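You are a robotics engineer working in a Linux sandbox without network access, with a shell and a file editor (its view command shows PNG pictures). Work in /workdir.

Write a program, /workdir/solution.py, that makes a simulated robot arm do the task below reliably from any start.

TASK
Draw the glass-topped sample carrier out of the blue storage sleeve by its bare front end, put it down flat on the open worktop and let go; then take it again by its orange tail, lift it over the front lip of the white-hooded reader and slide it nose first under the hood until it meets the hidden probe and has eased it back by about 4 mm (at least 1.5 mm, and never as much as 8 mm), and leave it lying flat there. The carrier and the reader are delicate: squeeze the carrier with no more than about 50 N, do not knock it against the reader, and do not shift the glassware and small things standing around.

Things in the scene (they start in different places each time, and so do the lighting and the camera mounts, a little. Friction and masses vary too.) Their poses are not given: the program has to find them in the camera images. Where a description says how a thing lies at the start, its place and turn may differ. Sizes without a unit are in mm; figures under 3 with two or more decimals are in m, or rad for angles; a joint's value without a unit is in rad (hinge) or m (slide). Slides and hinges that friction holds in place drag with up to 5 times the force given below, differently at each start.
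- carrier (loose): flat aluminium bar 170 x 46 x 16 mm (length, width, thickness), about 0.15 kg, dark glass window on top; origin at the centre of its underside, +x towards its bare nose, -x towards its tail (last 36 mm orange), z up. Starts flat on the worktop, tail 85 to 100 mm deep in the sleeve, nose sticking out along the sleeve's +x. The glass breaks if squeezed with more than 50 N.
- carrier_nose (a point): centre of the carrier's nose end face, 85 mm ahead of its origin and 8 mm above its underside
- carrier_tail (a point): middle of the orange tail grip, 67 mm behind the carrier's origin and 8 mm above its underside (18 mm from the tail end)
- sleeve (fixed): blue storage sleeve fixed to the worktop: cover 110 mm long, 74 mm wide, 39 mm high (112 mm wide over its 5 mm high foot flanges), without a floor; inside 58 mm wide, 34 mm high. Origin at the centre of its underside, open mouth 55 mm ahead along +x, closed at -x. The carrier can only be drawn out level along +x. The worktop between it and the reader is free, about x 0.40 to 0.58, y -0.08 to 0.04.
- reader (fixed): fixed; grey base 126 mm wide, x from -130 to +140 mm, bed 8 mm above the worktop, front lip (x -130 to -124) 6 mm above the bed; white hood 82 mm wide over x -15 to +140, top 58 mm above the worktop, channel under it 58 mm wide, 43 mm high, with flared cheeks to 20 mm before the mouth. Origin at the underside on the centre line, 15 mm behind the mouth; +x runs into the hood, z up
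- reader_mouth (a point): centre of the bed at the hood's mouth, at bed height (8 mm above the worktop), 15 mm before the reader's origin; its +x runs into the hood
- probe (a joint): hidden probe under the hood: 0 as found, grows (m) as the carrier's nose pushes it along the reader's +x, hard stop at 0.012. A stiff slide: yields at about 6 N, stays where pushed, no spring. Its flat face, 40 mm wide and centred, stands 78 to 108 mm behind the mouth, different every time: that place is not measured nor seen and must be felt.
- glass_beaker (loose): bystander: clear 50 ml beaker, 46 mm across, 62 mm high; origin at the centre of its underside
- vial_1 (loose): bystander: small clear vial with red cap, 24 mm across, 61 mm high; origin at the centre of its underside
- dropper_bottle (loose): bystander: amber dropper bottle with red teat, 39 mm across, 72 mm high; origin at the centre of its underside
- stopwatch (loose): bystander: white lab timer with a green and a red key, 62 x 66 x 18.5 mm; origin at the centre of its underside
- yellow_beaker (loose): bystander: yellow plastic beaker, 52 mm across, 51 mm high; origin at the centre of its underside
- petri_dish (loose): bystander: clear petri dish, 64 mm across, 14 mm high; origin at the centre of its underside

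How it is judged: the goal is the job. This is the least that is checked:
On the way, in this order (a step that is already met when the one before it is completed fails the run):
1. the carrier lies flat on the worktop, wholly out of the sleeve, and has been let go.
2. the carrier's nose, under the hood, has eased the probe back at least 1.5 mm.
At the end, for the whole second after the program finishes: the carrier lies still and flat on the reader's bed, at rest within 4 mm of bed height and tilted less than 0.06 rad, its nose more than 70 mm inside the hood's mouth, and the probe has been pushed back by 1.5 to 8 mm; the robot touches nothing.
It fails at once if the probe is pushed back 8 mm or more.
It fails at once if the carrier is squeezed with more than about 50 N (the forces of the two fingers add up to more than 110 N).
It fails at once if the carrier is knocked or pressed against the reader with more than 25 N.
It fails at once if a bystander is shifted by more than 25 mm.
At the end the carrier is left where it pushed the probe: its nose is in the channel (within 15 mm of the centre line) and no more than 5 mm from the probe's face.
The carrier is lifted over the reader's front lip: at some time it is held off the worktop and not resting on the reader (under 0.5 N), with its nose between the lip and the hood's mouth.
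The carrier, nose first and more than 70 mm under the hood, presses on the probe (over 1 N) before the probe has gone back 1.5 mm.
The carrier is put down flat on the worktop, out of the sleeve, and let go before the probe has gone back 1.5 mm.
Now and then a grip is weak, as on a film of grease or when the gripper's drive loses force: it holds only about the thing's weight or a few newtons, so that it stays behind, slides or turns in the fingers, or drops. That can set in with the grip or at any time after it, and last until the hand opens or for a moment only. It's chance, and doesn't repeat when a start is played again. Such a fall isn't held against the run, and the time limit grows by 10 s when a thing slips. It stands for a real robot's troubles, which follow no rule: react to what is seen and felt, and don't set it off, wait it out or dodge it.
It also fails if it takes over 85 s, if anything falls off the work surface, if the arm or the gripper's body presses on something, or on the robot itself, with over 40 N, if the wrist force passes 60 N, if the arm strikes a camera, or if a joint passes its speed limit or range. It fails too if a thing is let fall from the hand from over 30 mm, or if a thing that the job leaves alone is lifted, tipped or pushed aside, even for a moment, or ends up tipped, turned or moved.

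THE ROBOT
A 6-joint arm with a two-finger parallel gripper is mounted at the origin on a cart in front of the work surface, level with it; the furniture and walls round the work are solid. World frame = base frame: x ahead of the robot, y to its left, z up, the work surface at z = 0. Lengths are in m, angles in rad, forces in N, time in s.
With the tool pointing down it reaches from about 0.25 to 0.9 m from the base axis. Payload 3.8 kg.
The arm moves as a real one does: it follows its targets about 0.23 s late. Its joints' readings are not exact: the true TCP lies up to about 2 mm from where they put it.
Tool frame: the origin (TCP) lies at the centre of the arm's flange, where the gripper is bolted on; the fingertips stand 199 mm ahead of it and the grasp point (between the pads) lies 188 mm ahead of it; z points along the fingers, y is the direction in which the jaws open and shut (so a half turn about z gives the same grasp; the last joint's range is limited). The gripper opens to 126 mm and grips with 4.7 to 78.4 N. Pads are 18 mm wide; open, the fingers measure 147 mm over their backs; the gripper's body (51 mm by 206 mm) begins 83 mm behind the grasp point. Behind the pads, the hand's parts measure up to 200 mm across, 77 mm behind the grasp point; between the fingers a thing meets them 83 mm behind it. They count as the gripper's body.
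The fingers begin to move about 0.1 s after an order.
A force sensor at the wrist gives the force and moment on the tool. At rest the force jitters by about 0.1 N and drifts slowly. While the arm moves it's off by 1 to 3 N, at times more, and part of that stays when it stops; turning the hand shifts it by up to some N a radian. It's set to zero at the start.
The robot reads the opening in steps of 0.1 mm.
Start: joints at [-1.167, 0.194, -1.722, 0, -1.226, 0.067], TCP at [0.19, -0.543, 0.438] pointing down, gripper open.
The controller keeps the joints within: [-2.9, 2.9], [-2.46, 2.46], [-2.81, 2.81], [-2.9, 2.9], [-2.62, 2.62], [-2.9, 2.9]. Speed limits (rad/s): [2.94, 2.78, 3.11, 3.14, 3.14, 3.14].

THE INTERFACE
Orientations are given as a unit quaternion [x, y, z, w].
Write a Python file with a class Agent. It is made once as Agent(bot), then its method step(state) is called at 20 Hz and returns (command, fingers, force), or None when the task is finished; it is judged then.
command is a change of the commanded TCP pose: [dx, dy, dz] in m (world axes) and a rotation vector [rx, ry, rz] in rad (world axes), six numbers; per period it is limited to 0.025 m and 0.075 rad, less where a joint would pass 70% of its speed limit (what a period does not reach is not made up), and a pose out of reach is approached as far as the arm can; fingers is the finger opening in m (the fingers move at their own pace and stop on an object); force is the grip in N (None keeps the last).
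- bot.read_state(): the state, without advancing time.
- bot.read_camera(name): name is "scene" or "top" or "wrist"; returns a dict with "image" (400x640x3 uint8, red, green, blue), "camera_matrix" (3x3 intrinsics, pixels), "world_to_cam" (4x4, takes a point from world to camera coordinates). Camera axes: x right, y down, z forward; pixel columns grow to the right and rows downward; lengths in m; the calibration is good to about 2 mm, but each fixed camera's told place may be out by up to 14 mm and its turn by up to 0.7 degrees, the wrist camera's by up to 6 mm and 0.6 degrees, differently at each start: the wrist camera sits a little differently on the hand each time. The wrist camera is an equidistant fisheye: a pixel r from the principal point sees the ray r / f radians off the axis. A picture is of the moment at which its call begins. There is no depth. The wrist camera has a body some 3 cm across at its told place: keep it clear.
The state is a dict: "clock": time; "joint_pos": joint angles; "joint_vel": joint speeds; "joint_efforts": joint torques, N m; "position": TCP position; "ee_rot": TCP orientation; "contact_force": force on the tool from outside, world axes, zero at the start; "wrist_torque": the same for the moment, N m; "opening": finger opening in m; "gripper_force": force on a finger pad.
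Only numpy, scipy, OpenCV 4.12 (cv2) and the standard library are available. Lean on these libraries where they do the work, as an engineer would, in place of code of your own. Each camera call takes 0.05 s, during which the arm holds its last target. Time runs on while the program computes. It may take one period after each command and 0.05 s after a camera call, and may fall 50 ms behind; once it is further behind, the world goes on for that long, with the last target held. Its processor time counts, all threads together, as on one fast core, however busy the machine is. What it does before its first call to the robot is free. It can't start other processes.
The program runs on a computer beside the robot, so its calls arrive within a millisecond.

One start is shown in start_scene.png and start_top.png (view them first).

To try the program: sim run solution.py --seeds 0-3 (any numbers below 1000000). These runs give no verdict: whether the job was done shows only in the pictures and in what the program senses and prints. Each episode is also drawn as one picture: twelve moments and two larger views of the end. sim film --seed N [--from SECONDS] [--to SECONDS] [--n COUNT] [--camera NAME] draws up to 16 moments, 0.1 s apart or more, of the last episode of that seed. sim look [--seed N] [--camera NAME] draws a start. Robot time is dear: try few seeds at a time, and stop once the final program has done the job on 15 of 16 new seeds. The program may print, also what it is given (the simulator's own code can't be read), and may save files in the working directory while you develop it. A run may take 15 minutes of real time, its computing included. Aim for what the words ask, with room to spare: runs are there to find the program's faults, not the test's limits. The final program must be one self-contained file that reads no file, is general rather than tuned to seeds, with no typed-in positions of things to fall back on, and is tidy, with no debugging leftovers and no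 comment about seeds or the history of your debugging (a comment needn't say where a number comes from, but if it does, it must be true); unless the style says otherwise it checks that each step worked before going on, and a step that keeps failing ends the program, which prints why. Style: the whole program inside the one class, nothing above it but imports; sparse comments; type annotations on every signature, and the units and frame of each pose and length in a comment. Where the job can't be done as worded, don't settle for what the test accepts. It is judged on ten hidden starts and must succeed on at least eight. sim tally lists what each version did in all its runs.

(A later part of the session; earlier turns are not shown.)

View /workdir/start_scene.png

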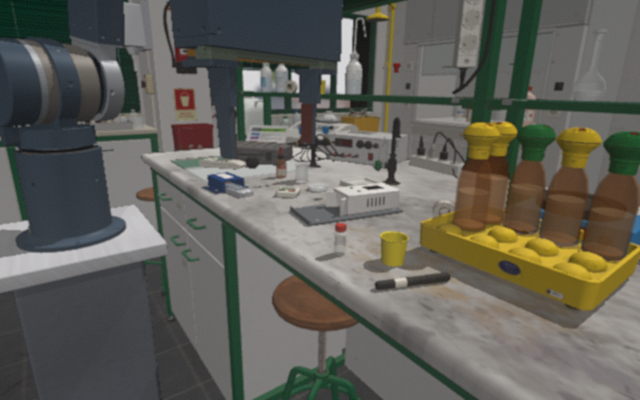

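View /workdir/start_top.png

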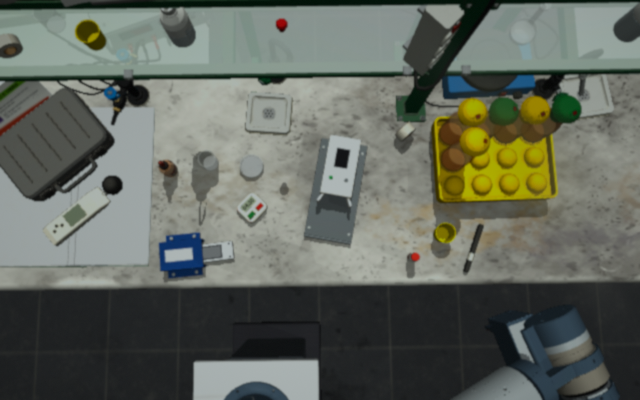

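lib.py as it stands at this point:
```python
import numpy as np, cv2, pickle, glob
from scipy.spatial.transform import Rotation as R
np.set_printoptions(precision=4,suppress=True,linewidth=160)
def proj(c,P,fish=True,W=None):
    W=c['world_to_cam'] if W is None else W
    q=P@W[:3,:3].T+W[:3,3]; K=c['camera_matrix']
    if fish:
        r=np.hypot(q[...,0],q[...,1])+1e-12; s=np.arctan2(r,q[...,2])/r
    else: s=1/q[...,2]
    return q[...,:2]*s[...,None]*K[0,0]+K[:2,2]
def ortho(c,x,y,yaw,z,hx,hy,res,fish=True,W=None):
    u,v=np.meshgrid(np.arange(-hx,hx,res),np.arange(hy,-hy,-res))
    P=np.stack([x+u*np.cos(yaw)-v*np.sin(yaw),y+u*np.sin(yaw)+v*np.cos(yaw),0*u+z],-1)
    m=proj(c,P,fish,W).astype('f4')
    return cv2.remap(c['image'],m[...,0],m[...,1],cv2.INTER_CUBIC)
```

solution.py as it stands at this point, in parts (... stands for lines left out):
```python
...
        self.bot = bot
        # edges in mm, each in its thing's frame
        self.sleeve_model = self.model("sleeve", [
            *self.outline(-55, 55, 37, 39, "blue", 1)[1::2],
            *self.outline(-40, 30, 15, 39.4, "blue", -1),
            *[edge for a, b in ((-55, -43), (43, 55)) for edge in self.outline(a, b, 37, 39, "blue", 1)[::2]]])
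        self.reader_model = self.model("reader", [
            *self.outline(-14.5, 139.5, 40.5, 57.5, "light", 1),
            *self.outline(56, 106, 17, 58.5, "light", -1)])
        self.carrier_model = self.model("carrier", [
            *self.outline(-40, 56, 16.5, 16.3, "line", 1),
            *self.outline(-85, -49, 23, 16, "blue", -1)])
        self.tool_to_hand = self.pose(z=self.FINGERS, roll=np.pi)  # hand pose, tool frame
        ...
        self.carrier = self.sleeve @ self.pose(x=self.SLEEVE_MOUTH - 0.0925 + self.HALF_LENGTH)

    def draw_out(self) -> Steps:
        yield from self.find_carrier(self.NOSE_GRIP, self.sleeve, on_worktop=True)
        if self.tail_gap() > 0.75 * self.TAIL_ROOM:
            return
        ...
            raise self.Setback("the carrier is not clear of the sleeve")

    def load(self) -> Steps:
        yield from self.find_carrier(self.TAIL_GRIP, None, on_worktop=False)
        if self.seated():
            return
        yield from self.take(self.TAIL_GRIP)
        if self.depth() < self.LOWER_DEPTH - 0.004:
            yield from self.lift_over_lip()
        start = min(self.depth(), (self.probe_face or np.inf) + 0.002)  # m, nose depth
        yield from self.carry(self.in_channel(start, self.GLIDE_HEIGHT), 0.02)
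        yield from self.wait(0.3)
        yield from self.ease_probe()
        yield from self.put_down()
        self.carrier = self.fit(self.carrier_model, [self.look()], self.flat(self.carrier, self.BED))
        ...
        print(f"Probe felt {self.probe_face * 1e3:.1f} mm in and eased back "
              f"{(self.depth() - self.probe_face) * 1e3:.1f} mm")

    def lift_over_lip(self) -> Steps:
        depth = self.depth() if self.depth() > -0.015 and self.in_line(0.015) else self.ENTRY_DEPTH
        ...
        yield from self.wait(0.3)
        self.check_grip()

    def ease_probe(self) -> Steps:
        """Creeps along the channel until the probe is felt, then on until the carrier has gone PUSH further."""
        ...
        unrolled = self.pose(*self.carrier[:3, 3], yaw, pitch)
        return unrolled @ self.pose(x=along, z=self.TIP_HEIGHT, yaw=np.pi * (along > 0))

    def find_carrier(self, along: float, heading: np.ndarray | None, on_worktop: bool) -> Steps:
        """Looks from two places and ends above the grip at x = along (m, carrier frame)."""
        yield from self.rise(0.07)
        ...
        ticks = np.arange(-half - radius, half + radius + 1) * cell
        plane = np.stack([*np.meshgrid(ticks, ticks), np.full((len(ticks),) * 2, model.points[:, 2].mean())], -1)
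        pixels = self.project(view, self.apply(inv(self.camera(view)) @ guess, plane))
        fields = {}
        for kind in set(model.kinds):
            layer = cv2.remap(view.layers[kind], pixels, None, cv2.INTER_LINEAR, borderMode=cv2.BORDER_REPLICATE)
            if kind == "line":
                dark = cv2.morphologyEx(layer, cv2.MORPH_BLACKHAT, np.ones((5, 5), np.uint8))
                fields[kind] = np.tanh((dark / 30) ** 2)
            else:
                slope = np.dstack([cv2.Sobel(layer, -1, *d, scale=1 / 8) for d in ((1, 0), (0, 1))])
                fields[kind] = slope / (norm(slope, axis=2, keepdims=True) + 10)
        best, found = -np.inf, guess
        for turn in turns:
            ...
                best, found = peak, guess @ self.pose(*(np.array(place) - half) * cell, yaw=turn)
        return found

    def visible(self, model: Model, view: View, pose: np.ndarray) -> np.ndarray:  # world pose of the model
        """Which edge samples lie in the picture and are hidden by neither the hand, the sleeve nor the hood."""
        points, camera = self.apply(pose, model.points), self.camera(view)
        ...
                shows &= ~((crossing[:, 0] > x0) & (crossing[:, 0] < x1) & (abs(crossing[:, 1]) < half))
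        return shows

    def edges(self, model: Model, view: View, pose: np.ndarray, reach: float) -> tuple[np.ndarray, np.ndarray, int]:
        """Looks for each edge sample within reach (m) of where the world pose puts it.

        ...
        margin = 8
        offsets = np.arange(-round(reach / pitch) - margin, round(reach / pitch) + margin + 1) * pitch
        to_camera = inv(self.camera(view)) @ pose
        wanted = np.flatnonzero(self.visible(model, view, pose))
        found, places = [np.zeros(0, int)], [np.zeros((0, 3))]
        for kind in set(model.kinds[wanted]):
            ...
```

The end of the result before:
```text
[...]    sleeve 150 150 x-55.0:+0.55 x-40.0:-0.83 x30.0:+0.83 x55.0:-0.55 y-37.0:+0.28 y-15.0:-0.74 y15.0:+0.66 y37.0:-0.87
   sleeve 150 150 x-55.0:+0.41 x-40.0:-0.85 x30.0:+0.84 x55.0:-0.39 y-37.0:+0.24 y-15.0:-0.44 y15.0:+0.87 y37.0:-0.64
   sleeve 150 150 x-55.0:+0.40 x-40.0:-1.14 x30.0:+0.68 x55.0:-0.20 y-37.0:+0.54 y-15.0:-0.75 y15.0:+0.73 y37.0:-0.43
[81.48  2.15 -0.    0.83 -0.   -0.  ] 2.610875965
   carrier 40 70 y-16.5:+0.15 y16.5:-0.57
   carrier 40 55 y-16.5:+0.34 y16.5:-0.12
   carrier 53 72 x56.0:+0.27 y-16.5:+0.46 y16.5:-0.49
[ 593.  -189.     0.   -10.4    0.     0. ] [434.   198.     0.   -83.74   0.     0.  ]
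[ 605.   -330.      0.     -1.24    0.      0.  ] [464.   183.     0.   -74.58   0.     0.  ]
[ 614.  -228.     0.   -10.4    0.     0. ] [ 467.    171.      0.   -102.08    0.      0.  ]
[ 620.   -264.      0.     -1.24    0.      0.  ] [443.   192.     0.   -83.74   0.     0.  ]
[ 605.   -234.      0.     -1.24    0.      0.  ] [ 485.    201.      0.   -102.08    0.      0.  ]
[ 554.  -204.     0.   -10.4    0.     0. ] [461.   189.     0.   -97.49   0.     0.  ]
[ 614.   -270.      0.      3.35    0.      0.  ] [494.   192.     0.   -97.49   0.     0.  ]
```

```bash
cd /workdir; python3 - <<'E'
s=open('solution.py').read()
s=s.replace('''self.outline(-55, 55, 37, 39, "blue", 1)[1::2]''','''self.outline(-54.6, 54.6, 36.6, 39, "blue", 1)[1::2]''')
s=s.replace('self.outline(-40, 30, 15, 39.4','self.outline(-40.7, 30.7, 15.6, 39.4').replace('self.outline(a, b, 37, 39','self.outline(a, b, 36.6, 39')
s=s.replace('self.outline(56, 106, 17','self.outline(57.5, 107.5, 17').replace('self.outline(-40, 56, 16.5','self.outline(-40, 56, 16')
s=s.replace('''        fields = {}
''','''        shows = self.visible(model, view, self.apply(guess, plane))
        fields = {}
''')
s=s.replace("np.tanh((dark / 30) ** 2)","np.tanh((dark / 30) ** 2) * shows").replace("slope / (norm(slope, axis=2, keepdims=True) + 10)","slope / (norm(slope, axis=2, keepdims=True) + 10) * shows[..., None]")
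a=s.index("    def visible(");b=s.index("    def edges(")
s=s[:a]+'''    def visible(self, model: Model, view: View, points: np.ndarray) -> np.ndarray:  # m, world frame
        """Which points on a model lie in the picture, hidden by neither the gripper, the sleeve nor the hood."""
        camera = self.camera(view)
        pixels = self.project(view, self.apply(inv(camera), points))
        shows = np.all((pixels > 8) & (pixels < (632, 290 if view.wrist else 392)), axis=-1)
        if model is self.carrier_model:
            # roofs as (x from, x to, half width, height), m, each in its thing's frame
            for frame, (x0, x1, half, height) in ((self.sleeve, (-0.06, 0.058, 0.04, 0.039)),
                                                  (self.reader, (-0.019, 0.14, 0.044, 0.058))):
                local, eye = self.apply(inv(frame), points), (inv(frame) @ camera)[:3, 3]
                crossing = local + (eye - local) * (height - local[..., 2:]) / (eye[2] - local[..., 2:])
                shows &= ~((crossing[..., 0] > x0) & (crossing[..., 0] < x1) & (abs(crossing[..., 1]) < half))
        return shows

'''+s[b:]
s=s.replace("np.flatnonzero(self.visible(model, view, pose))","np.flatnonzero(self.visible(model, view, self.apply(pose, model.points)))")
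s=s.replace("along: float, heading: np.ndarray | None, on_worktop","along: float, on_worktop").replace("self.NOSE_GRIP, self.sleeve, on_w","self.NOSE_GRIP, on_w").replace("self.TAIL_GRIP, None, on_w","self.TAIL_GRIP, on_w")
open('solution.py','w').write(s)
E
OMP_NUM_THREADS=1 python3 t2.py | head -26
cat > devtail.py <<'E'

import pickle as _pk
_Base = Agent
class Agent(_Base):
    FAULT = None
    def __init__(s, bot):
        super().__init__(bot); s.log=[]; s.shots=[]; s.tag=''; s.key=None; s.marks={}
    def P(s,T): return np.r_[T[:3,3]*1e3,np.degrees(Rotation.from_matrix(T[:3,:3]).as_euler('ZYX'))].round(1).tolist()
    def view(s,shot,hand,wrist):
        if s.key is None: s.key=int(shot['image'].sum())%100000
        s.shots.append((s.state['clock'],s.tag,shot,hand,s.carrier.copy(),None if s.held is None else s.held.copy()))
        return super().view(shot,hand,wrist)
    def step(s,st):
        try: r=super().step(st)
        except Exception:
            import traceback; print(traceback.format_exc()); r=None
        s.log.append((st,s.tag,s.goal.copy(),s.carrier.copy()))
        if r is not None and s.FAULT: r=s.fault(st,r)
        if r is None or st['clock']>83.5 and 'saved' not in s.marks:
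            s.marks['saved']=1
            print('key',s.key,'end',round(st['clock'],1),' '.join(f'{k}@{v:.1f}' for k,v in s.marks.items()))
            if s.reader is not None: print('reader',s.P(s.reader),'sleeve',s.P(s.sleeve),'mount',(s.mount*1e3).round(1),'carrier/reader',s.P(inv(s.reader)@s.carrier))
            _pk.dump(dict(log=s.log,shots=s.shots,reader=s.reader,sleeve=s.sleeve,mount=s.mount,face=s.probe_face),open(f'd/run_{s.key}.pkl','wb'))
        return r
def _wrap(n):
    f=getattr(_Base,n)
    def g(s,*a,**k):
        old=s.tag; s.tag=n; kk=n
        while kk in s.marks: kk+="'"
        s.marks[kk]=s.state['clock']
        try: r=yield from f(s,*a,**k)
        finally: s.tag=old
        if n=='take': print('held',s.P(s.held),round(s.state['opening'],4),round(s.state['gripper_force'],1))
        return r
    setattr(Agent,n,g)
for _n in ('survey','draw_out','load','find_carrier','take','put_down','lift_over_lip','ease_probe'): _wrap(_n)
E
cat solution.py devtail.py > dev.py; sim run dev.py --seeds 0
```

```text
[ 557.   -336.      0.     -1.24    0.      0.  ] [428.   174.     0.   -74.58   0.     0.  ] 1.762666368
[ 565.77 -346.69    0.     -2.96    0.      0.  ] [433.04 161.39   0.   -76.29   0.     0.  ] 1.892911582
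[ 566.87 -352.3     0.     -2.15    0.      0.  ] [435.58 156.98   0.   -77.13   0.     0.  ] [ 0.0041 -0.0014 -0.0013  0.0029 -0.0013  0.0035] 2.090554803
   reader 132 133 x-14.5:-0.07 x57.5:-0.02 y-40.5:+0.21 y-17.0:-0.24 y17.0:+0.02 y40.5:-0.07
   reader 222 224 x-14.5:+0.05 x57.5:-0.36 x107.5:-0.07 x139.5:-0.13 y-40.5:-0.10 y-17.0:-0.40 y17.0:-0.15 y40.5:+0.17
   sleeve 150 150 x-54.6:-0.01 x-40.7:+0.18 x30.7:-0.05 x54.6:+0.05 y-36.6:+0.18 y-15.6:+0.13 y15.6:-0.27 y36.6:+0.11
   sleeve 150 150 x-54.6:-0.10 x-40.7:+0.15 x30.7:-0.02 x54.6:-0.04 y-36.6:+0.28 y-15.6:+0.12 y15.6:-0.26 y36.6:+0.27
   sleeve 148 150 x-54.6:+0.08 x-40.7:-0.37 x30.7:-0.31 x54.6:+0.16 y-36.6:+0.26 y-15.6:-0.04 y15.6:-0.27 y36.6:+0.63
[44.58 -0.5   0.   -0.3  -0.   -0.  ] 2.542138838
   carrier 40 40 x56.0:-0.14 y-16.0:-0.02 y16.0:-0.00
   carrier 38 38 x56.0:+0.14 y-16.0:-0.07 y16.0:+0.10
   carrier 44 44 x56.0:-0.47 y-16.0:-0.04 y16.0:+0.12
[ 617.   -210.      0.    -14.99    0.      0.  ] [ 500.    174.      0.   -106.66    0.      0.  ] 1.7701861140000004
[ 608.98 -210.96    0.    -14.99    0.      0.  ] [ 486.35  170.26    0.   -103.22    0.      0.  ] 1.902919764
[ 610.77 -209.45    0.    -14.5     0.      0.  ] [ 489.98  171.53    0.   -103.88    0.      0.  ] [-0.0026 -0.0022 -0.0009  0.0042  0.0045  0.0052] 2.090555288
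   reader 55 55 x-14.5:-0.33 y-40.5:+0.15 y40.5:-0.03
   reader 127 127 x-14.5:-0.10 x57.5:+0.55 y-40.5:+0.06 y-17.0:-0.18 y17.0:-0.32 y40.5:-0.02
   sleeve 150 150 x-54.6:+0.13 x-40.7:-0.12 x30.7:+0.10 x54.6:-0.18 y-36.6:-0.07 y-15.6:-0.06 y15.6:+0.11 y36.6:-0.46
   sleeve 150 150 x-54.6:+0.03 x-40.7:-0.14 x30.7:+0.09 x54.6:-0.01 y-36.6:-0.16 y-15.6:+0.14 y15.6:+0.19 y36.6:-0.28
   sleeve 150 150 x-54.6:+0.03 x-40.7:-0.42 x30.7:+0.00 x54.6:+0.14 y-36.6:+0.14 y-15.6:-0.13 y15.6:+0.03 y36.6:-0.04
[52.26  1.61  0.    0.93 -0.    0.  ] 2.5140700570000005
   carrier 48 48 x56.0:-0.16 y-16.0:-0.22 y16.0:+0.01
   carrier 46 46 x56.0:+0.12 y-16.0:-0.08 y16.0:+0.35
   carrier 49 49 x56.0:-0.37 y-16.0:-0.01 y16.0:+0.05
[ 593.  -189.     0.   -10.4    0.     0. ] [434.   201.     0.   -83.74   0.     0.  ]
[ 605.   -330.      0.     -1.24    0.      0.  ] [464.   183.     0.   -74.58   0.     0.  ]
seed 0: stopped at 83.51 s: the program stopped with an error, or used up its computing time (83.51 s, 2.66 s of it while the program computed)
  peaks (forces smoothed over 0.04 s; joint_speed as a share of its limit): {'wrist_N': 29.77, 'joint_speed': 0.44}
  printed:
    Traceback (most recent call last):
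      File "/workdir/dev.py", line 623, in step
        _pk.dump(dict(log=s.log,shots=s.shots,reader=s.reader,sleeve=s.sleeve,mount=s.mount,face=s.probe_face),open(f'd/run_{s.key}.pkl','wb'))
        ~~~~~~~~^^^^^^^^^^^^^^^^^^^^^^^^^^^^^^^^^^^^^^^^^^^^^^^^^^^^^^^^^^^^^^^^^^^^^^^^^^^^^^^^^^^^^^^^^^^^^^^^^^^^^^^^^^^^^^^^^^^^^^^^^^^^^^^
    OSError: [Errno 27] File too large
    held [69.4, -0.1, -4.5, -179.5, -0.1, -0.0] 0.0457 36.0
    15.6 s: failed to draw the carrier out: the carrier met something
    held [69.6, -0.2, -4.5, -179.6, -0.0, -0.0] 0.0457 36.0
    23.2 s: failed to draw the carrier out: the carrier met something
    held [69.6, -0.2, -4.5, -179.6, -0.0, -0.0] 0.0457 36.0
    30.8 s: failed to draw the carrier out: the carrier met something
    held [69.3, -0.2, -4.5, -179.6, -0.1, -0.0] 0.0457 36.0
    held [66.1, -0.8, -4.5, -0.2, 0.0, 0.1] 0.0457 36.0
    52.8 s: failed to load the reader: the carrier met something
    held [66.2, -0.9, -4.5, -0.1, 0.0, -0.1] 0.0457 36.0
    60.7 s: failed to load the reader: the carrier met something
    held [66.1, -0.7, -4.4, 0.0, 0.0, -0.3] 0.0459 12.5
    79.4 s: failed to load the reader: the carrier caught on something short of the probe
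    key 69650 end 83.5 survey@0.3 draw_out@9.9 find_carrier@9.9 take@12.4 put_down@15.6 draw_out'@16.9 find_carrier'@16.9 take'@20.0 put_down'@23.2 draw_out''@24.4 find_carrier''@24.4 take''@27.6 put_down''@30.8 draw_out'''@32.0 find_carrier'''@32.0 take'''@35.3 put_down'''@42.3 load@44.1 find_carrier''''@44.1 take''''@49.5 lift_over_lip@52.3 put_down''''@52.8 load'@54.2 find_carrier'''''@54.2 take'''''@57.4 lift_over_lip'@60.2 put_down'''''@60.7 load''@62.1 find_carrier''''''@62.1 take''''''@65.3 lift_over_lip''@68.0 ease_probe@78.6 put_down''''''@79.4 load'''@81.2 find_carrier'''''''@81.2 saved@1.0
    reader [610.4, -209.4, 0.0, -13.9, 0.0, 0.0] sleeve [489.6, 171.5, 0.0, -103.5, 0.0, 0.0] mount [-2.  -2.6 -0.9  1.9  2.9 -0.7] carrier/reader [-26.2, 0.4, 4.0, 0.3, 0.0, 0.0]
seed 0 drawn, picture: /workdir/pics/film_4_0.png
1 run
```

View /workdir/pics/film_4_0.png

```bash
cd /workdir; ls -la d; cat > t3.py <<'E'
import pickle,sys
from lib import *
class U(pickle._Unpickler): pass
u=U(open('d/run_69650.pkl','rb'))
try: u.load()
except Exception as e: print(repr(e))
log=[v for v in u.memo.values() if isinstance(v,list) and len(v)>500 and isinstance(v[0],tuple)][0]
shots=[v for v in u.memo.values() if isinstance(v,dict) and 'image' in v]
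print(len(log),len(shots))
pickle.dump((log,shots),open('d/rec.pkl','wb'))
for st,tag,g,c in log:
    if 13.3<st['clock']<17 or 51<st['clock']<53.5 or 76.5<st['clock']<81: print(f"{st['clock']:.2f} {tag:10s}",(st['position']*1e3-[0,0,199]).round(1),(g[:3,3]*1e3).round(1),st['contact_force'].round(1),st['wrist_torque'].round(2),round(st['opening']*1e3,1),round(st['gripper_force'],1))
E
python3 t3.py
```

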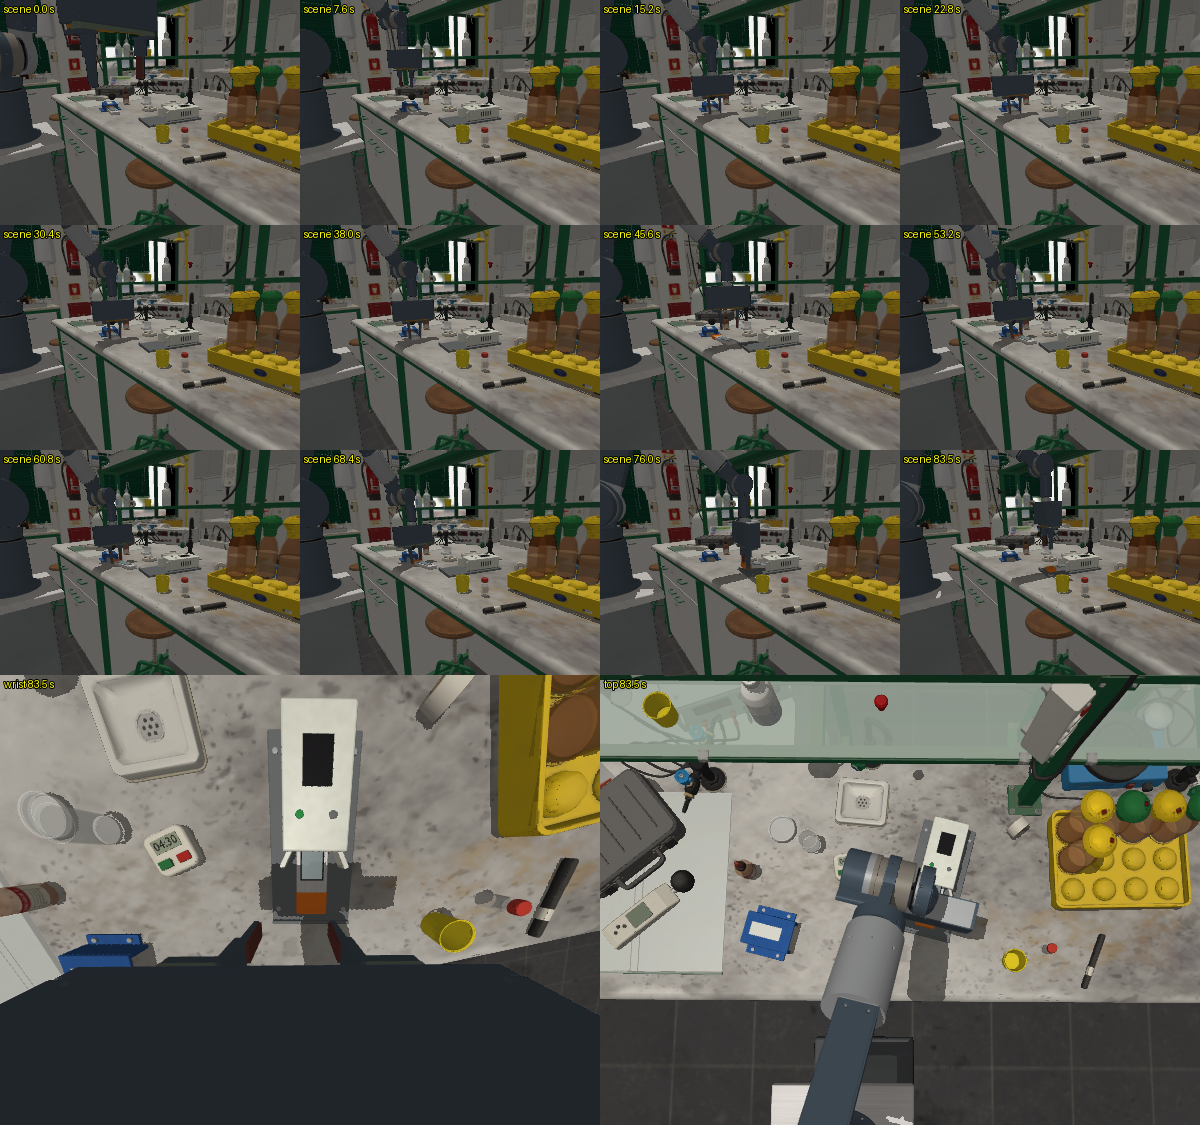

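```text
total 80052
drwxr-xr-x 2 agent agent     4096 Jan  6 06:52 .
drwxr-xr-x 4 agent agent     4096 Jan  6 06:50 ..
-rw-r--r-- 1 agent agent  2305795 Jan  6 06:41 p0.pkl
-rw-r--r-- 1 agent agent  6273132 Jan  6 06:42 p1_70779029.pkl
-rw-r--r-- 1 agent agent  6273132 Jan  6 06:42 p1_71671575.pkl
-rw-r--r-- 1 agent agent 67108864 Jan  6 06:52 run_69650.pkl
EOFError()
1524 85
13.31 take       [463.2  52.5  28. ] [463.3  52.5  23.6] [-2.5 -4.8 -0.5] [-0.17  0.1   0.05] 70.0 0.0
13.36 take       [463.3  52.6  27.3] [463.3  52.5  21.9] [-2.5 -4.7 -0.1] [-0.16  0.08  0.05] 70.0 0.0
13.41 take       [463.4  52.6  26.9] [463.3  52.5  20. ] [-2.5 -4.7  0. ] [-0.15  0.09  0.04] 70.0 0.0
13.46 take       [463.6  52.6  26.5] [463.3  52.5  18. ] [-2.6 -4.5  0.3] [-0.15  0.09  0.05] 70.0 0.0
13.51 take       [463.6  52.6  25.7] [463.3  52.5  16. ] [-2.6 -4.4  0.2] [-0.15  0.09  0.04] 70.0 0.0
13.56 take       [463.6  52.6  24.6] [463.3  52.5  14. ] [-2.6 -4.6  0.2] [-0.17  0.09  0.06] 70.0 0.0
13.61 take       [463.6  52.6  23.1] [463.3  52.5  12. ] [-2.4 -4.6  0.1] [-0.16  0.09  0.05] 70.0 0.0
13.66 take       [463.5  52.6  21.2] [463.3  52.5  10. ] [-2.4 -4.9  0. ] [-0.16  0.08  0.05] 70.0 0.0
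13.71 take       [463.4  52.6  19.2] [463.3  52.5   8.1] [-2.6 -4.8  0. ] [-0.17  0.09  0.05] 70.0 0.0
13.76 take       [463.3  52.6  17.2] [463.3  52.5   6.4] [-2.3 -4.7  0. ] [-0.16  0.09  0.06] 70.0 0.0
13.81 take       [463.2  52.6  15.1] [463.3  52.5   5.1] [-2.7 -4.8  0.2] [-0.17  0.09  0.05] 70.0 0.0
13.86 take       [463.2  52.5  13.1] [463.3  52.5   4.4] [-2.7 -4.6  0.1] [-0.16  0.08  0.06] 70.0 0.0
13.91 take       [463.1  52.5  11.1] [463.3  52.5   4.1] [-2.6 -4.8  0.1] [-0.17  0.08  0.05] 70.0 0.0
13.96 take       [463.1  52.5   9.3] [463.3  52.5   4. ] [-3.1 -4.7  0.4] [-0.16  0.08  0.05] 70.0 0.0
14.01 take       [463.1  52.5   7.7] [463.3  52.5   4. ] [-2.5 -4.6  0.1] [-0.15  0.08  0.05] 70.0 0.0
14.06 take       [463.1  52.5   6.5] [463.3  52.5   4. ] [-2.5 -4.3 -0. ] [-0.17  0.09  0.05] 70.0 0.0
14.11 take       [463.   52.5   5.6] [463.3  52.5   4. ] [-2.5 -4.6  0.1] [-0.16  0.08  0.05] 70.0 0.0
14.16 take       [463.   52.5   5. ] [463.3  52.5   4. ] [-2.4 -4.5 -0.1] [-0.16  0.08  0.05] 70.0 0.0
14.21 take       [463.1  52.5   4.7] [463.3  52.5   4. ] [-2.4 -4.7  0.1] [-0.16  0.09  0.06] 70.0 0.0
14.26 take       [463.2  52.5   4.6] [463.3  52.5   4. ] [-2.5 -4.7 -0. ] [-0.16  0.09  0.05] 70.0 0.0
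14.31 take       [463.2  52.6   4.6] [463.3  52.5   4. ] [-2.5 -4.6  0. ] [-0.16  0.08  0.04] 70.0 0.0
14.36 take       [463.2  52.5   4.6] [463.3  52.5   4. ] [-2.5 -4.7  0. ] [-0.16  0.08  0.05] 70.0 0.0
14.41 take       [463.3  52.5   4.6] [463.3  52.5   4. ] [-2.5 -4.7  0.1] [-0.16  0.08  0.04] 70.0 0.0
14.46 take       [463.3  52.6   4.6] [463.3  52.5   4. ] [-2.4 -4.7  0.1] [-0.17  0.07  0.06] 70.0 0.0
14.51 take       [463.3  52.6   4.5] [463.3  52.5   4. ] [-2.5 -4.6  0.1] [-0.16  0.09  0.05] 70.0 0.0
14.56 take       [463.3  52.6   4.5] [463.3  52.5   4. ] [-2.5 -4.8  0.1] [-0.17  0.08  0.07] 70.0 0.0
14.61 take       [463.3  52.6   4.5] [463.3  52.5   4. ] [-2.5 -4.8  0.1] [-0.16  0.08  0.04] 70.0 0.0
14.66 take       [463.2  52.6   4.4] [463.3  52.5   4. ] [-2.6 -4.7 -0.1] [-0.16  0.08  0.05] 65.1 0.0
14.71 take       [463.2  52.6   4.4] [463.3  52.5   4. ] [-2.4 -4.7  0. ] [-0.16  0.08  0.05] 56.1 0.0
14.76 take       [463.2  52.6   4.4] [463.3  52.5   4. ] [-4.1 -5.   0.8] [-0.19  0.2   0.07] 45.8 8.2
14.81 take       [463.2  52.6   4.4] [463.3  52.5   4. ] [-2.5 -4.7  0.8] [-0.17  0.1   0.07] 45.9 12.0
14.86 take       [463.2  52.5   4.4] [463.3  52.5   4. ] [-2.6 -4.7  0.8] [-0.17  0.11  0.06] 45.9 12.0
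14.91 take       [463.2  52.6   4.4] [463.3  52.5   4. ] [-2.6 -4.6  0.7] [-0.15  0.11  0.05] 45.7 36.0
14.96 take       [463.2  52.6   4.4] [463.3  52.5   4. ] [-2.5 -4.6  0.7] [-0.15  0.1   0.05] 45.7 36.0
15.01 take       [463.2  52.6   4.4] [463.3  52.5   4. ] [-2.6 -4.7  0.7] [-0.16  0.1   0.04] 45.7 36.0
15.06 take       [463.2  52.6   4.4] [463.3  52.5   4. ] [-2.5 -4.5  0.6] [-0.16  0.11  0.05] 45.7 36.0
15.11 draw_out   [463.2  52.6   4.4] [463.2  52.5   4. ] [-2.4 -4.7  0.6] [-0.15  0.1   0.04] 45.7 36.0
15.21 draw_out   [463.2  52.6   4.4] [463.1  52.6   4.2] [-2.6 -4.7  0.6] [-0.17  0.1   0.04] 45.7 36.0
15.26 draw_out   [463.2  52.6   4.4] [462.8  52.7   4.5] [-2.6 -4.7  0.7] [-0.16  0.11  0.04] 45.7 36.0
15.31 draw_out   [463.2  52.6   4.4] [462.4  52.8   5. ] [-2.5 -4.7  0.7] [-0.16  0.11  0.05] 45.7 36.0
15.36 draw_out   [463.2  52.6   4.4] [461.8  53.    5.7] [-2.5 -4.7  0.7] [-0.16  0.1   0.05] 45.7 36.0
15.46 draw_out   [463.2  52.5   4.4] [461.3  53.2   6.4] [-0.9 -4.   7. ] [-0.03 -0.25 -0.01] 45.7 36.0
15.51 draw_out   [463.1  52.5   4.4] [460.8  53.3   6.9] [-1.2 -3.9  9.5] [ 0.04 -0.19  0.09] 45.7 36.0
15.56 draw_out   [463.1  52.5   4.3] [463.1  52.7   4.3] [-1.9 -3.8 13.2] [ 0.07 -0.05  0.11] 45.7 36.0
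15.61 put_down   [463.   52.5   4.3] [463.1  52.7   4.3] [-1.6 -3.4 18.2] [ 0.14 -0.11  0.14] 45.7 36.0
15.66 put_down   [463.   52.5   4.3] [463.1  52.7   4.3] [-1.4 -3.1 22. ] [ 0.19 -0.12  0.15] 45.7 36.0
15.71 put_down   [463.   52.5   4.3] [463.1  52.7   4.3] [-1.5 -3.  22.1] [ 0.18 -0.11  0.15] 45.7 36.0
15.76 put_down   [463.   52.5   4.3] [463.1  52.7   4.3] [-1.5 -3.1 22.2] [ 0.18 -0.09  0.15] 45.7 36.0
15.81 put_down   [463.   52.5   4.3] [463.1  52.7   4.3] [-1.6 -3.2 22.2] [ 0.18 -0.11  0.06] 45.7 36.0
15.86 put_down   [463.   52.5   4.3] [463.1  52.7   4.3] [-1.5 -3.3 22. ] [ 0.13 -0.12 -0.05] 45.7 36.0
15.91 put_down   [463.   52.5   4.3] [463.1  52.7   4.3] [-1.2 -3.9 21.8] [-0.03 -0.19 -0.06] 45.7 36.0
15.96 put_down   [463.   52.5   4.3] [463.1  52.7   4.1] [-1.1 -4.4 21.7] [-0.1  -0.22 -0.06] 45.7 36.0
16.01 put_down   [463.   52.5   4.3] [463.1  52.7   3.8] [-1.1 -4.5 21.8] [-0.14 -0.22 -0.05] 45.7 36.0
16.06 put_down   [463.   52.5   4.3] [463.1  52.7   3.5] [-0.9 -4.6 21.7] [-0.15 -0.22 -0.04] 45.7 36.0
16.11 put_down   [463.   52.5   4.3] [463.1  52.7   3.3] [-1.1 -4.7 21.7] [-0.16 -0.22 -0.06] 45.7 36.0
16.16 put_down   [463.   52.5   4.3] [463.1  52.7   3.1] [-1.  -4.6 21.7] [-0.17 -0.23 -0.06] 45.7 36.0
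16.21 put_down   [463.   52.5   4.3] [463.1  52.7   3. ] [-1.1 -4.7 21.7] [-0.18 -0.22 -0.05] 45.7 36.0
16.26 put_down   [463.   52.5   4.3] [463.   52.7   4.3] [-3.5 -5.  24.7] [-0.25  0.31 -0.06] 45.7 36.0
16.31 put_down   [463.   52.5   4.3] [463.   52.7   4.3] [-3.7 -5.1 25. ] [-0.24  0.35 -0.06] 45.7 36.0
16.36 put_down   [463.   52.5   4.3] [463.   52.7   4.3] [-3.6 -5.  25. ] [-0.24  0.33 -0.06] 45.7 36.0
16.41 put_down   [463.   52.5   4.3] [463.   52.7   4.3] [-3.7 -5.  25. ] [-0.24  0.33 -0.07] 45.7 36.0
16.46 put_down   [462.6  52.4   3.9] [463.   52.7   4.3] [-3.6 -5.  -0.5] [-0.18  0.19  0.06] 50.6 0.0
16.51 put_down   [462.5  52.4   3.9] [463.   52.7   4.3] [-3.5 -4.7 -0.8] [-0.18  0.2   0.05] 59.5 0.0
16.56 put_down   [462.6  52.4   4. ] [463.   52.7   4.3] [-2.2 -4.7  0. ] [-0.17  0.06  0.05] 66.4 0.0
16.61 put_down   [462.6  52.4   4. ] [463.   52.7   4.3] [-1.7 -4.5  0.2] [-0.14  0.03  0.05] 68.8 0.0
16.66 put_down   [462.6  52.4   3.9] [463.   52.7   4.3] [-2.4 -4.6  0. ] [-0.16  0.07  0.05] 69.6 0.0
16.71 put_down   [462.6  52.4   3.9] [463.   52.7   4.3] [-2.5 -4.5 -0.1] [-0.15  0.08  0.05] 69.8 0.0
16.76 put_down   [462.6  52.4   3.9] [463.   52.7   4.3] [-2.4 -4.4 -0. ] [-0.16  0.08  0.06] 70.0 0.0
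16.81 put_down   [462.6  52.4   3.9] [463.   52.7   4.3] [-2.4 -4.5 -0.1] [-0.15  0.07  0.05] 70.0 0.0
16.86 find_carrier [462.6  52.4   3.9] [463.   52.7   4.5] [-2.3 -4.6 -0. ] [-0.16  0.08  0.04] 70.0 0.0
16.91 find_carrier [462.6  52.4   3.9] [463.   52.7   5.5] [-2.3 -4.6 -0. ] [-0.15  0.08  0.07] 70.0 0.0
16.96 find_carrier [462.6  52.4   3.9] [463.   52.7   7.7] [-2.4 -4.6 -0. ] [-0.15  0.07  0.04] 70.0 0.0
51.05 take       [477.9  79.3  10. ] [478.7  61.3   2.1] [ 0.6 -0.1 -0.1] [ 0.08 -0.01  0.  ] 70.0 0.0
51.10 take       [477.9  79.3   8. ] [478.7  61.3   1.8] [ 0.5 -0.3 -0.5] [ 0.08 -0.02  0.01] 70.0 0.0
51.15 take       [477.9  79.3   6.2] [478.7  61.3   1.7] [ 0.6 -0.2 -0.4] [ 0.09 -0.02  0.01] 70.0 0.0
51.20 take       [477.8  79.3   4.6] [478.7  61.3   1.7] [ 1.  -0.3 -0.2] [ 0.09 -0.02  0.  ] 70.0 0.0
51.25 take       [477.8  79.3   3.4] [478.7  61.3   1.7] [ 0.9 -0.1 -0.3] [ 0.09 -0.02  0.01] 70.0 0.0
51.30 take       [477.8  79.4   2.5] [478.7  61.3   1.7] [ 0.8 -0.1 -0. ] [ 0.11 -0.01  0.01] 70.0 0.0
51.35 take       [477.8  79.4   1.9] [478.7  61.3   1.7] [ 0.8 -0.1 -0.4] [ 0.09 -0.02 -0.  ] 70.0 0.0
51.40 take       [477.9  79.4   1.7] [478.7  61.3   1.7] [ 0.7 -0.2 -0.3] [ 0.09 -0.03  0.01] 70.0 0.0
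51.45 take       [477.9  79.4   1.6] [478.7  61.3   1.7] [ 0.8 -0.  -0.2] [ 0.09 -0.03  0.02] 70.0 0.0
51.50 take       [478.   79.4   1.5] [478.7  61.3   1.7] [ 0.8 -0.1 -0.2] [ 0.09 -0.02 -0.  ] 70.0 0.0
51.55 take       [478.   79.4   1.5] [478.7  61.3   1.7] [ 0.8 -0.  -0.1] [ 0.1  -0.02  0.01] 70.0 0.0
51.60 take       [478.   79.5   1.5] [478.7  61.3   1.7] [ 0.9 -0.1 -0.2] [ 0.1  -0.02  0.  ] 70.0 0.0
51.65 take       [478.   79.4   1.5] [478.7  61.3   1.7] [ 0.8 -0.1 -0. ] [ 0.1  -0.03  0.  ] 70.0 0.0
51.70 take       [478.   79.5   1.5] [478.7  61.3   1.7] [ 0.8 -0.2 -0.1] [ 0.09 -0.02  0.01] 70.0 0.0
51.75 take       [478.   79.4   1.4] [478.7  61.3   1.7] [ 0.8 -0.2 -0.2] [ 0.09 -0.03  0.  ] 70.0 0.0
51.80 take       [478.   79.4   1.4] [478.7  61.3   1.7] [ 0.9 -0.2 -0.2] [ 0.09 -0.02 -0.  ] 70.0 0.0
51.85 take       [478.   79.4   1.4] [478.7  61.3   1.7] [ 0.8 -0.2 -0.1] [ 0.09 -0.02  0.  ] 65.1 0.0
51.90 take       [478.   79.4   1.3] [478.7  61.3   1.7] [ 0.7 -0.1 -0.2] [ 0.1  -0.03  0.  ] 56.1 0.0
51.95 take       [478.   79.5   1.3] [478.7  61.3   1.7] [ 0.9 -0.1 -0. ] [ 0.1   0.01 -0.03] 45.9 9.2
52.00 take       [478.   79.4   1.3] [478.7  61.3   1.7] [ 0.6 -0.1  0.8] [ 0.09  0.04 -0.02] 45.9 12.0
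52.05 take       [478.   79.4   1.3] [478.7  61.3   1.7] [ 0.4 -0.1  0.6] [ 0.08  0.03 -0.  ] 45.9 12.0
52.10 take       [478.   79.4   1.3] [478.7  61.3   1.7] [ 0.6 -0.1  0.7] [ 0.07  0.06 -0.  ] 45.7 36.0
52.15 take       [478.   79.5   1.3] [478.7  61.3   1.7] [ 0.4 -0.1  0.9] [ 0.07  0.05 -0.01] 45.7 36.0
52.20 take       [478.   79.4   1.3] [478.7  61.3   1.7] [ 0.4 -0.1  0.7] [ 0.07  0.05 -0.  ] 45.7 36.0
52.25 take       [478.   79.4   1.3] [478.7  61.3   1.7] [ 0.4 -0.2  0.8] [ 0.07  0.05 -0.01] 45.7 36.0
52.30 lift_over_lip [478.   79.4   1.3] [478.7  61.3   1.8] [ 0.4 -0.3  0.8] [ 0.07  0.05 -0.01] 45.7 36.0
52.40 lift_over_lip [478.   79.4   1.3] [478.7  61.3   2.2] [ 0.4 -0.1  0.8] [0.07 0.05 0.01] 45.7 36.0
52.45 lift_over_lip [478.   79.4   1.3] [478.7  61.3   3.1] [ 0.4 -0.1  0.9] [0.08 0.05 0.01] 45.7 36.0
52.50 lift_over_lip [478.   79.4   1.3] [478.7  61.3   4.6] [ 0.4 -0.1  0.7] [ 0.08  0.05 -0.01] 45.7 36.0
52.55 lift_over_lip [478.   79.4   1.3] [478.7  61.3   6.7] [ 0.4 -0.1  0.8] [ 0.09  0.05 -0.02] 45.7 36.0
52.65 lift_over_lip [478.   79.4   1.3] [478.7  61.3   9. ] [ 0.6 -0.2  0.9] [ 0.04  0.   -0.03] 45.7 36.0
52.70 lift_over_lip [478.   79.5   1.3] [478.7  61.3  11.4] [ 0.9 -1.4  1.9] [-0.14 -0.1  -0.02] 45.7 36.0
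52.75 lift_over_lip [477.9  79.7   1.3] [478.5  62.1   2.1] [ 1.7 -3.1 12.4] [-0.87 -0.43 -0.01] 45.7 36.0
52.80 put_down   [477.5  79.4   1.5] [478.5  62.1   2.1] [ 1.3 -0.1 -0.2] [-0.09 -0.14  0.04] 45.7 36.0
52.85 put_down   [477.3  78.7   2.3] [478.5  62.1   2.1] [1.9 0.5 0.3] [ 0.03 -0.19  0.07] 45.7 36.0
52.90 put_down   [477.3  78.1   3. ] [478.5  62.1   2.1] [ 0.8 -0.9  0.1] [-0.06 -0.03 -0.03] 45.7 36.0
52.95 put_down   [477.2  78.2   3. ] [478.5  62.1   2.1] [ 0.7 -0.3 -0.6] [ 0.02 -0.06  0.04] 45.7 36.0
53.00 put_down   [477.3  78.1   3. ] [478.5  62.1   2.1] [ 0.3  0.6 -0.5] [ 0.12 -0.02  0.03] 45.7 36.0
53.05 put_down   [477.6  77.8   3.2] [478.5  62.1   2.1] [ 0.9 -0.2 -0.6] [ 0.11 -0.04  0.  ] 45.7 36.0
53.10 put_down   [477.8  77.6   3.3] [478.5  62.1   2.2] [ 0.5 -0.4 -1.2] [ 0.13 -0.02 -0.01] 45.7 36.0
53.15 put_down   [478.   77.7   3.4] [478.5  62.1   2.3] [ 0.6 -0.1 -1.5] [ 0.19 -0.    0.  ] 45.7 36.0
53.20 put_down   [478.   78.    3.5] [478.5  62.1   2.6] [ 0.8 -0.3 -1.5] [ 0.2  -0.01  0.  ] 45.7 36.0
53.25 put_down   [478.   78.4   3.6] [478.5  62.1   2.8] [ 0.9 -0.3 -1.5] [ 0.2  -0.02  0.01] 45.7 36.0
53.30 put_down   [478.   78.7   3.6] [478.5  62.1   2.9] [ 0.8 -0.2 -1.4] [ 0.22 -0.02  0.  ] 45.7 36.0
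53.35 put_down   [478.   79.    3.4] [478.5  62.1   3. ] [ 0.7  0.  -1.7] [ 0.21 -0.01  0.  ] 45.7 36.0
53.40 put_down   [477.9  79.2   3.1] [478.5  62.1   3. ] [ 0.7 -0.2 -1.7] [ 0.22 -0.01 -0.  ] 45.7 36.0
53.45 put_down   [477.8  79.4   2.8] [478.5  62.1   3. ] [ 0.6 -0.1 -1.4] [ 0.22 -0.01  0.02] 45.7 36.0
76.53 lift_over_lip [ 512.8 -185.3   28.8] [ 516.4 -185.3   28.4] [-2.6 -0.5 -1.5] [-0.01  0.17  0.02] 45.7 36.0
76.58 lift_over_lip [ 513.7 -185.5   28.7] [ 516.4 -185.3   28.4] [-2.6 -0.7 -1.5] [0.   0.18 0.02] 45.7 36.0
76.68 lift_over_lip [ 515.  -185.8   28.7] [ 516.4 -185.3   28.4] [-2.6 -0.5 -1.2] [0.   0.17 0.01] 45.7 36.0
76.73 lift_over_lip [ 515.4 -185.9   28.7] [ 516.4 -185.3   28.4] [-2.8 -0.7 -1.5] [-0.01  0.18  0.01] 45.7 36.0
76.78 lift_over_lip [ 515.6 -186.    28.7] [ 516.4 -185.3   28.4] [-2.7 -0.6 -1.4] [-0.01  0.19  0.02] 45.7 36.0
76.83 lift_over_lip [ 515.7 -186.    28.7] [ 516.4 -185.3   28.4] [-2.7 -0.6 -1.4] [-0.    0.19  0.03] 45.7 36.0
76.88 lift_over_lip [ 515.8 -186.    28.7] [ 516.4 -185.3   28.4] [-2.8 -0.6 -1.5] [-0.    0.2   0.03] 45.7 36.0
76.93 load       [ 515.8 -186.    28.7] [ 516.4 -185.3   28.4] [-2.7 -0.6 -1.4] [-0.    0.19  0.02] 45.7 36.0
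77.03 load       [ 515.9 -186.1   28.8] [ 516.4 -185.3   28.2] [-2.7 -0.5 -1.4] [0.   0.19 0.02] 45.7 36.0
77.08 load       [ 515.9 -186.1   28.8] [ 516.4 -185.3   27.9] [-2.8 -0.6 -1.4] [-0.01  0.18  0.02] 45.7 36.0
77.13 load       [ 515.9 -186.1   28.8] [ 516.4 -185.3   27.3] [-2.9 -0.6 -1.3] [-0.    0.2   0.02] 45.7 36.0
77.18 load       [ 515.9 -186.1   28.8] [ 516.4 -185.3   26.5] [-2.7 -0.5 -1.4] [0.   0.19 0.02] 45.7 36.0
77.28 load       [ 515.9 -186.1   28.5] [ 516.4 -185.3   25.6] [-2.9 -0.6 -1.2] [0.   0.18 0.02] 45.7 36.0
77.33 load       [ 515.9 -186.1   28.3] [ 516.4 -185.3   24.7] [-2.7 -0.6 -1.4] [-0.    0.18  0.01] 45.7 36.0
77.38 load       [ 515.8 -186.    28. ] [ 516.4 -185.3   23.7] [-2.6 -0.6 -1.2] [-0.01  0.19  0.02] 45.7 36.0
77.43 load       [ 515.8 -186.    27.5] [ 516.4 -185.3   22.8] [-2.6 -0.6 -1.4] [-0.02  0.18  0.02] 45.7 36.0
77.53 load       [ 515.6 -186.    26.4] [ 516.5 -185.3   21.9] [-2.6 -0.6 -1.2] [-0.    0.18  0.02] 45.7 36.0
77.58 load       [ 515.5 -186.    25.7] [ 516.5 -185.3   20.9] [-3.  -0.4 -1.5] [0.02 0.23 0.01] 45.7 36.0
77.63 load       [ 515.8 -186.    25. ] [ 516.5 -185.3   20. ] [-2.7 -0.6 -1.4] [-0.01  0.16  0.03] 45.7 36.0
77.68 load       [ 516.1 -186.1   24.4] [ 516.5 -185.3   19.1] [-2.7 -0.5 -1.3] [0.   0.18 0.02] 45.7 36.0
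77.78 load       [ 516.5 -186.2   23. ] [ 516.5 -185.3   18.1] [-2.6 -0.6 -0.7] [-0.03  0.11  0.02] 45.7 36.0
77.83 load       [ 516.7 -186.3   22.4] [ 516.5 -185.4   17.2] [-2.9 -0.5 -0.1] [-0.04  0.08  0.02] 45.7 36.0
77.88 load       [ 516.8 -186.3   21.8] [ 516.5 -185.4   16.3] [-3.  -0.7  0.3] [-0.06  0.04  0.02] 45.7 36.0
77.93 load       [ 517.  -186.4   21.2] [ 516.5 -185.4   15.5] [-2.7 -0.5  0.8] [-0.08  0.01  0.02] 45.7 36.0
78.03 load       [ 517.3 -186.5   19.8] [ 516.5 -185.4   14.9] [-3.2 -0.7  1.7] [-0.1  -0.09  0.03] 45.7 36.0
78.08 load       [ 517.4 -186.5   19.1] [ 516.5 -185.4   14.6] [-3.5 -0.4  2.2] [-0.13 -0.13  0.02] 45.7 36.0
78.13 load       [ 517.5 -186.5   18.5] [ 516.5 -185.4   14.4] [-3.4 -0.2  2.3] [-0.12 -0.15  0.02] 45.7 36.0
78.18 load       [ 517.6 -186.5   17.9] [ 516.5 -185.4   14.4] [-3.2 -0.2  2. ] [-0.1  -0.17  0.03] 45.7 36.0
78.28 load       [ 517.7 -186.6   16.9] [ 516.5 -185.4   14.4] [-3.  -0.3  2.2] [-0.12 -0.16  0.03] 45.7 36.0
78.33 load       [ 517.6 -186.6   16.4] [ 516.5 -185.4   14.4] [-1.9 -0.8  1.8] [-0.22 -0.41  0.01] 45.7 36.0
78.38 load       [ 517.4 -186.5   16. ] [ 516.5 -185.4   14.4] [-1.7 -0.8  2.2] [-0.21 -0.47  0.03] 45.7 36.0
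78.43 load       [ 517.1 -186.4   15.6] [ 516.5 -185.4   14.4] [-1.8 -0.7  2.1] [-0.22 -0.46  0.03] 45.7 36.0
78.48 load       [ 516.8 -186.3   15.4] [ 516.5 -185.4   14.4] [-2.  -1.   1.9] [-0.21 -0.44  0.02] 45.7 36.0
78.53 load       [ 516.6 -186.3   15.2] [ 516.5 -185.4   14.4] [-1.9 -0.8  2.1] [-0.22 -0.46  0.03] 45.7 36.0
78.58 ease_probe [ 516.5 -186.3   15.1] [ 516.8 -185.4   14.4] [-1.9 -1.1  2.1] [-0.24 -0.43  0.01] 45.7 36.0
78.63 ease_probe [ 516.4 -186.2   15. ] [ 517.1 -185.5   14.4] [-1.8 -1.1  2. ] [-0.23 -0.46  0.01] 45.7 36.0
78.68 ease_probe [ 516.4 -186.2   15. ] [ 517.4 -185.6   14.4] [-1.9 -0.9  2.1] [-0.24 -0.47  0.02] 45.7 36.0
78.73 ease_probe [ 516.4 -186.2   15. ] [ 517.7 -185.6   14.4] [-1.8 -0.8  2.2] [-0.24 -0.49  0.02] 45.7 36.0
78.83 ease_probe [ 516.3 -186.2   14.7] [ 518.  -185.7   14.4] [-1.8 -0.9  2.2] [-0.23 -0.44  0.02] 45.7 36.0
78.88 ease_probe [ 516.3 -186.2   14.5] [ 518.3 -185.8   14.4] [-1.8 -0.9  2.3] [-0.24 -0.48  0.02] 45.7 36.0
78.93 ease_probe [ 516.3 -186.2   14.3] [ 518.6 -185.9   14.4] [-2.1 -0.8  2.1] [-0.23 -0.45  0.  ] 45.7 36.0
78.98 ease_probe [ 516.2 -186.2   14.1] [ 518.9 -185.9   14.4] [-1.9 -0.8  2.3] [-0.23 -0.48  0.02] 45.7 36.0
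79.08 ease_probe [ 516.2 -186.2   13.6] [ 519.1 -186.    14.4] [-1.8 -0.9  2.3] [-0.24 -0.49  0.02] 45.7 36.0
79.13 ease_probe [ 516.1 -186.1   13.4] [ 519.4 -186.1   14.4] [-1.9 -0.9  2. ] [-0.25 -0.44  0.02] 45.7 36.0
79.18 ease_probe [ 516.1 -186.1   13.2] [ 519.7 -186.2   14.4] [-1.8 -0.8  2.3] [-0.25 -0.48  0.02] 45.7 36.0
79.23 ease_probe [ 516.1 -186.1   13.1] [ 520.  -186.2   14.4] [-3.6 -0.2  2.2] [-0.11 -0.1   0.04] 45.7 36.0
79.33 ease_probe [ 517.1 -186.4   13.4] [ 520.3 -186.3   14.4] [-3.  -0.6  1.8] [-0.12 -0.09  0.01] 45.7 36.0
79.38 ease_probe [ 517.8 -186.6   13.7] [ 520.6 -186.4   14.4] [-2.8 -0.7  1.2] [-0.1  -0.09  0.02] 45.7 36.0
79.43 put_down   [ 518.5 -186.8   14. ] [ 520.6 -186.4   14.4] [-2.9 -0.6  1. ] [-0.08 -0.04  0.02] 45.7 36.0
79.53 put_down   [ 519.5 -187.1   14.3] [ 520.6 -186.4   14.4] [-2.7 -0.6  0.7] [-0.07 -0.    0.02] 45.7 36.0
79.58 put_down   [ 519.8 -187.2   14.4] [ 520.6 -186.4   14.4] [-2.8 -0.6  0.4] [-0.06  0.    0.01] 45.7 36.0
79.63 put_down   [ 520.  -187.3   14.5] [ 520.6 -186.4   14.4] [-2.3 -0.8  0.3] [-0.13 -0.14  0.01] 45.7 36.0
79.68 put_down   [ 520.1 -187.3   14.5] [ 520.6 -186.4   14.4] [-2.3 -0.7  0.4] [-0.1  -0.09  0.02] 45.7 36.0
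79.73 put_down   [ 520.2 -187.3   14.6] [ 520.6 -186.4   14.4] [-2.5 -0.7  0.4] [-0.11 -0.08  0.01] 45.7 36.0
79.78 put_down   [ 520.2 -187.3   14.7] [ 520.6 -186.4   14.3] [-2.3 -0.8  0.5] [-0.12 -0.11  0.02] 45.7 36.0
79.83 put_down   [ 520.2 -187.3   14.7] [ 520.6 -186.4   14.1] [-2.2 -0.9  0.4] [-0.13 -0.13  0.02] 45.7 36.0
79.88 put_down   [ 520.2 -187.3   14.7] [ 520.6 -186.4   13.7] [-2.3 -0.7  0.4] [-0.12 -0.13  0.02] 45.7 36.0
79.93 put_down   [ 520.2 -187.3   14.7] [ 520.6 -186.4   13.3] [-2.3 -0.8  0.4] [-0.13 -0.12  0.01] 45.7 36.0
79.98 put_down   [ 520.2 -187.3   14.7] [ 520.6 -186.4   12.7] [-2.3 -0.8  0.4] [-0.11 -0.1   0.01] 45.7 36.0
80.03 put_down   [ 520.2 -187.3   14.7] [ 520.6 -186.4   12.1] [-2.3 -1.2  0.3] [-0.19 -0.08 -0.04] 45.7 36.0
80.08 put_down   [ 520.3 -187.1   14.6] [ 520.6 -186.4   11.6] [-2.4 -1.2  0.7] [-0.19 -0.09 -0.04] 45.7 36.0
80.13 put_down   [ 520.3 -186.9   14.3] [ 520.6 -186.4   11. ] [-2.3 -1.2  0.8] [-0.21 -0.16 -0.03] 45.7 36.0
80.18 put_down   [ 520.2 -186.8   13.8] [ 520.6 -186.4   10.4] [-2.2 -0.9  1.1] [-0.21 -0.29 -0.  ] 45.7 36.0
80.23 put_down   [ 520.2 -186.7   13.3] [ 520.6 -186.4    9.8] [-1.9 -1.   1.7] [-0.22 -0.38  0.02] 45.7 36.0
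80.28 put_down   [ 520.1 -186.7   12.8] [ 520.6 -186.4    9.3] [-1.8 -0.8  2.3] [-0.24 -0.49  0.01] 45.7 36.0
80.33 put_down   [ 520.  -186.7   12.3] [ 520.6 -186.4    8.7] [-2.  -0.9  2.2] [-0.26 -0.49  0.03] 45.7 36.0
80.38 put_down   [ 519.9 -186.7   11.8] [ 520.6 -186.4    8.1] [-1.5 -0.6  2.3] [-0.2  -0.49  0.06] 45.7 36.0
80.43 put_down   [ 519.9 -186.7   11.2] [ 520.6 -186.4    7.6] [-3.5 -0.1  2.1] [-0.1  -0.12  0.02] 45.7 36.0
80.48 put_down   [ 520.2 -186.7   10.7] [ 520.6 -186.4    7. ] [-3.1 -0.6  2.6] [-0.14 -0.16  0.02] 45.7 36.0
80.53 put_down   [ 520.3 -186.8   10.2] [ 520.6 -186.4    6.4] [-3.2 -0.5  2.3] [-0.14 -0.15  0.01] 45.7 36.0
80.58 put_down   [ 520.5 -186.8    9.7] [ 520.6 -186.     9.7] [-6.3  1.7 13.7] [0.02 0.52 0.  ] 45.7 36.0
80.63 put_down   [ 520.6 -186.9    9.6] [ 520.6 -186.     9.7] [-6.3  2.2 21.4] [0.14 0.62 0.03] 45.7 36.0
80.68 put_down   [ 520.6 -186.9    9.6] [ 520.6 -186.     9.7] [-7.   3.5 31.1] [0.29 0.79 0.04] 45.7 36.1
80.73 put_down   [ 520.6 -186.9    9.6] [ 520.6 -186.     9.7] [-7.6  3.4 29.9] [0.29 0.92 0.04] 45.7 36.1
80.78 put_down   [ 520.5 -186.8    9.2] [ 520.6 -186.     9.7] [-3.5 -0.1 -0.6] [0.03 0.19 0.03] 50.6 0.0
80.83 put_down   [ 520.5 -186.8    9.1] [ 520.6 -186.     9.7] [-3.7 -0.1 -0.9] [0.02 0.19 0.03] 59.7 0.0
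80.88 put_down   [ 520.6 -186.9    9.3] [ 520.6 -186.     9.7] [-2.1 -0.8  0.6] [-0.05  0.05  0.01] 66.4 0.0
80.93 put_down   [ 520.6 -186.9    9.3] [ 520.6 -186.     9.7] [-2.3 -0.9  0.3] [-0.03  0.06  0.02] 68.8 0.0
80.98 put_down   [ 520.5 -186.8    9.2] [ 520.6 -186.     9.7] [-2.8 -0.6 -0. ] [-0.02  0.11  0.03] 69.6 0.0
```

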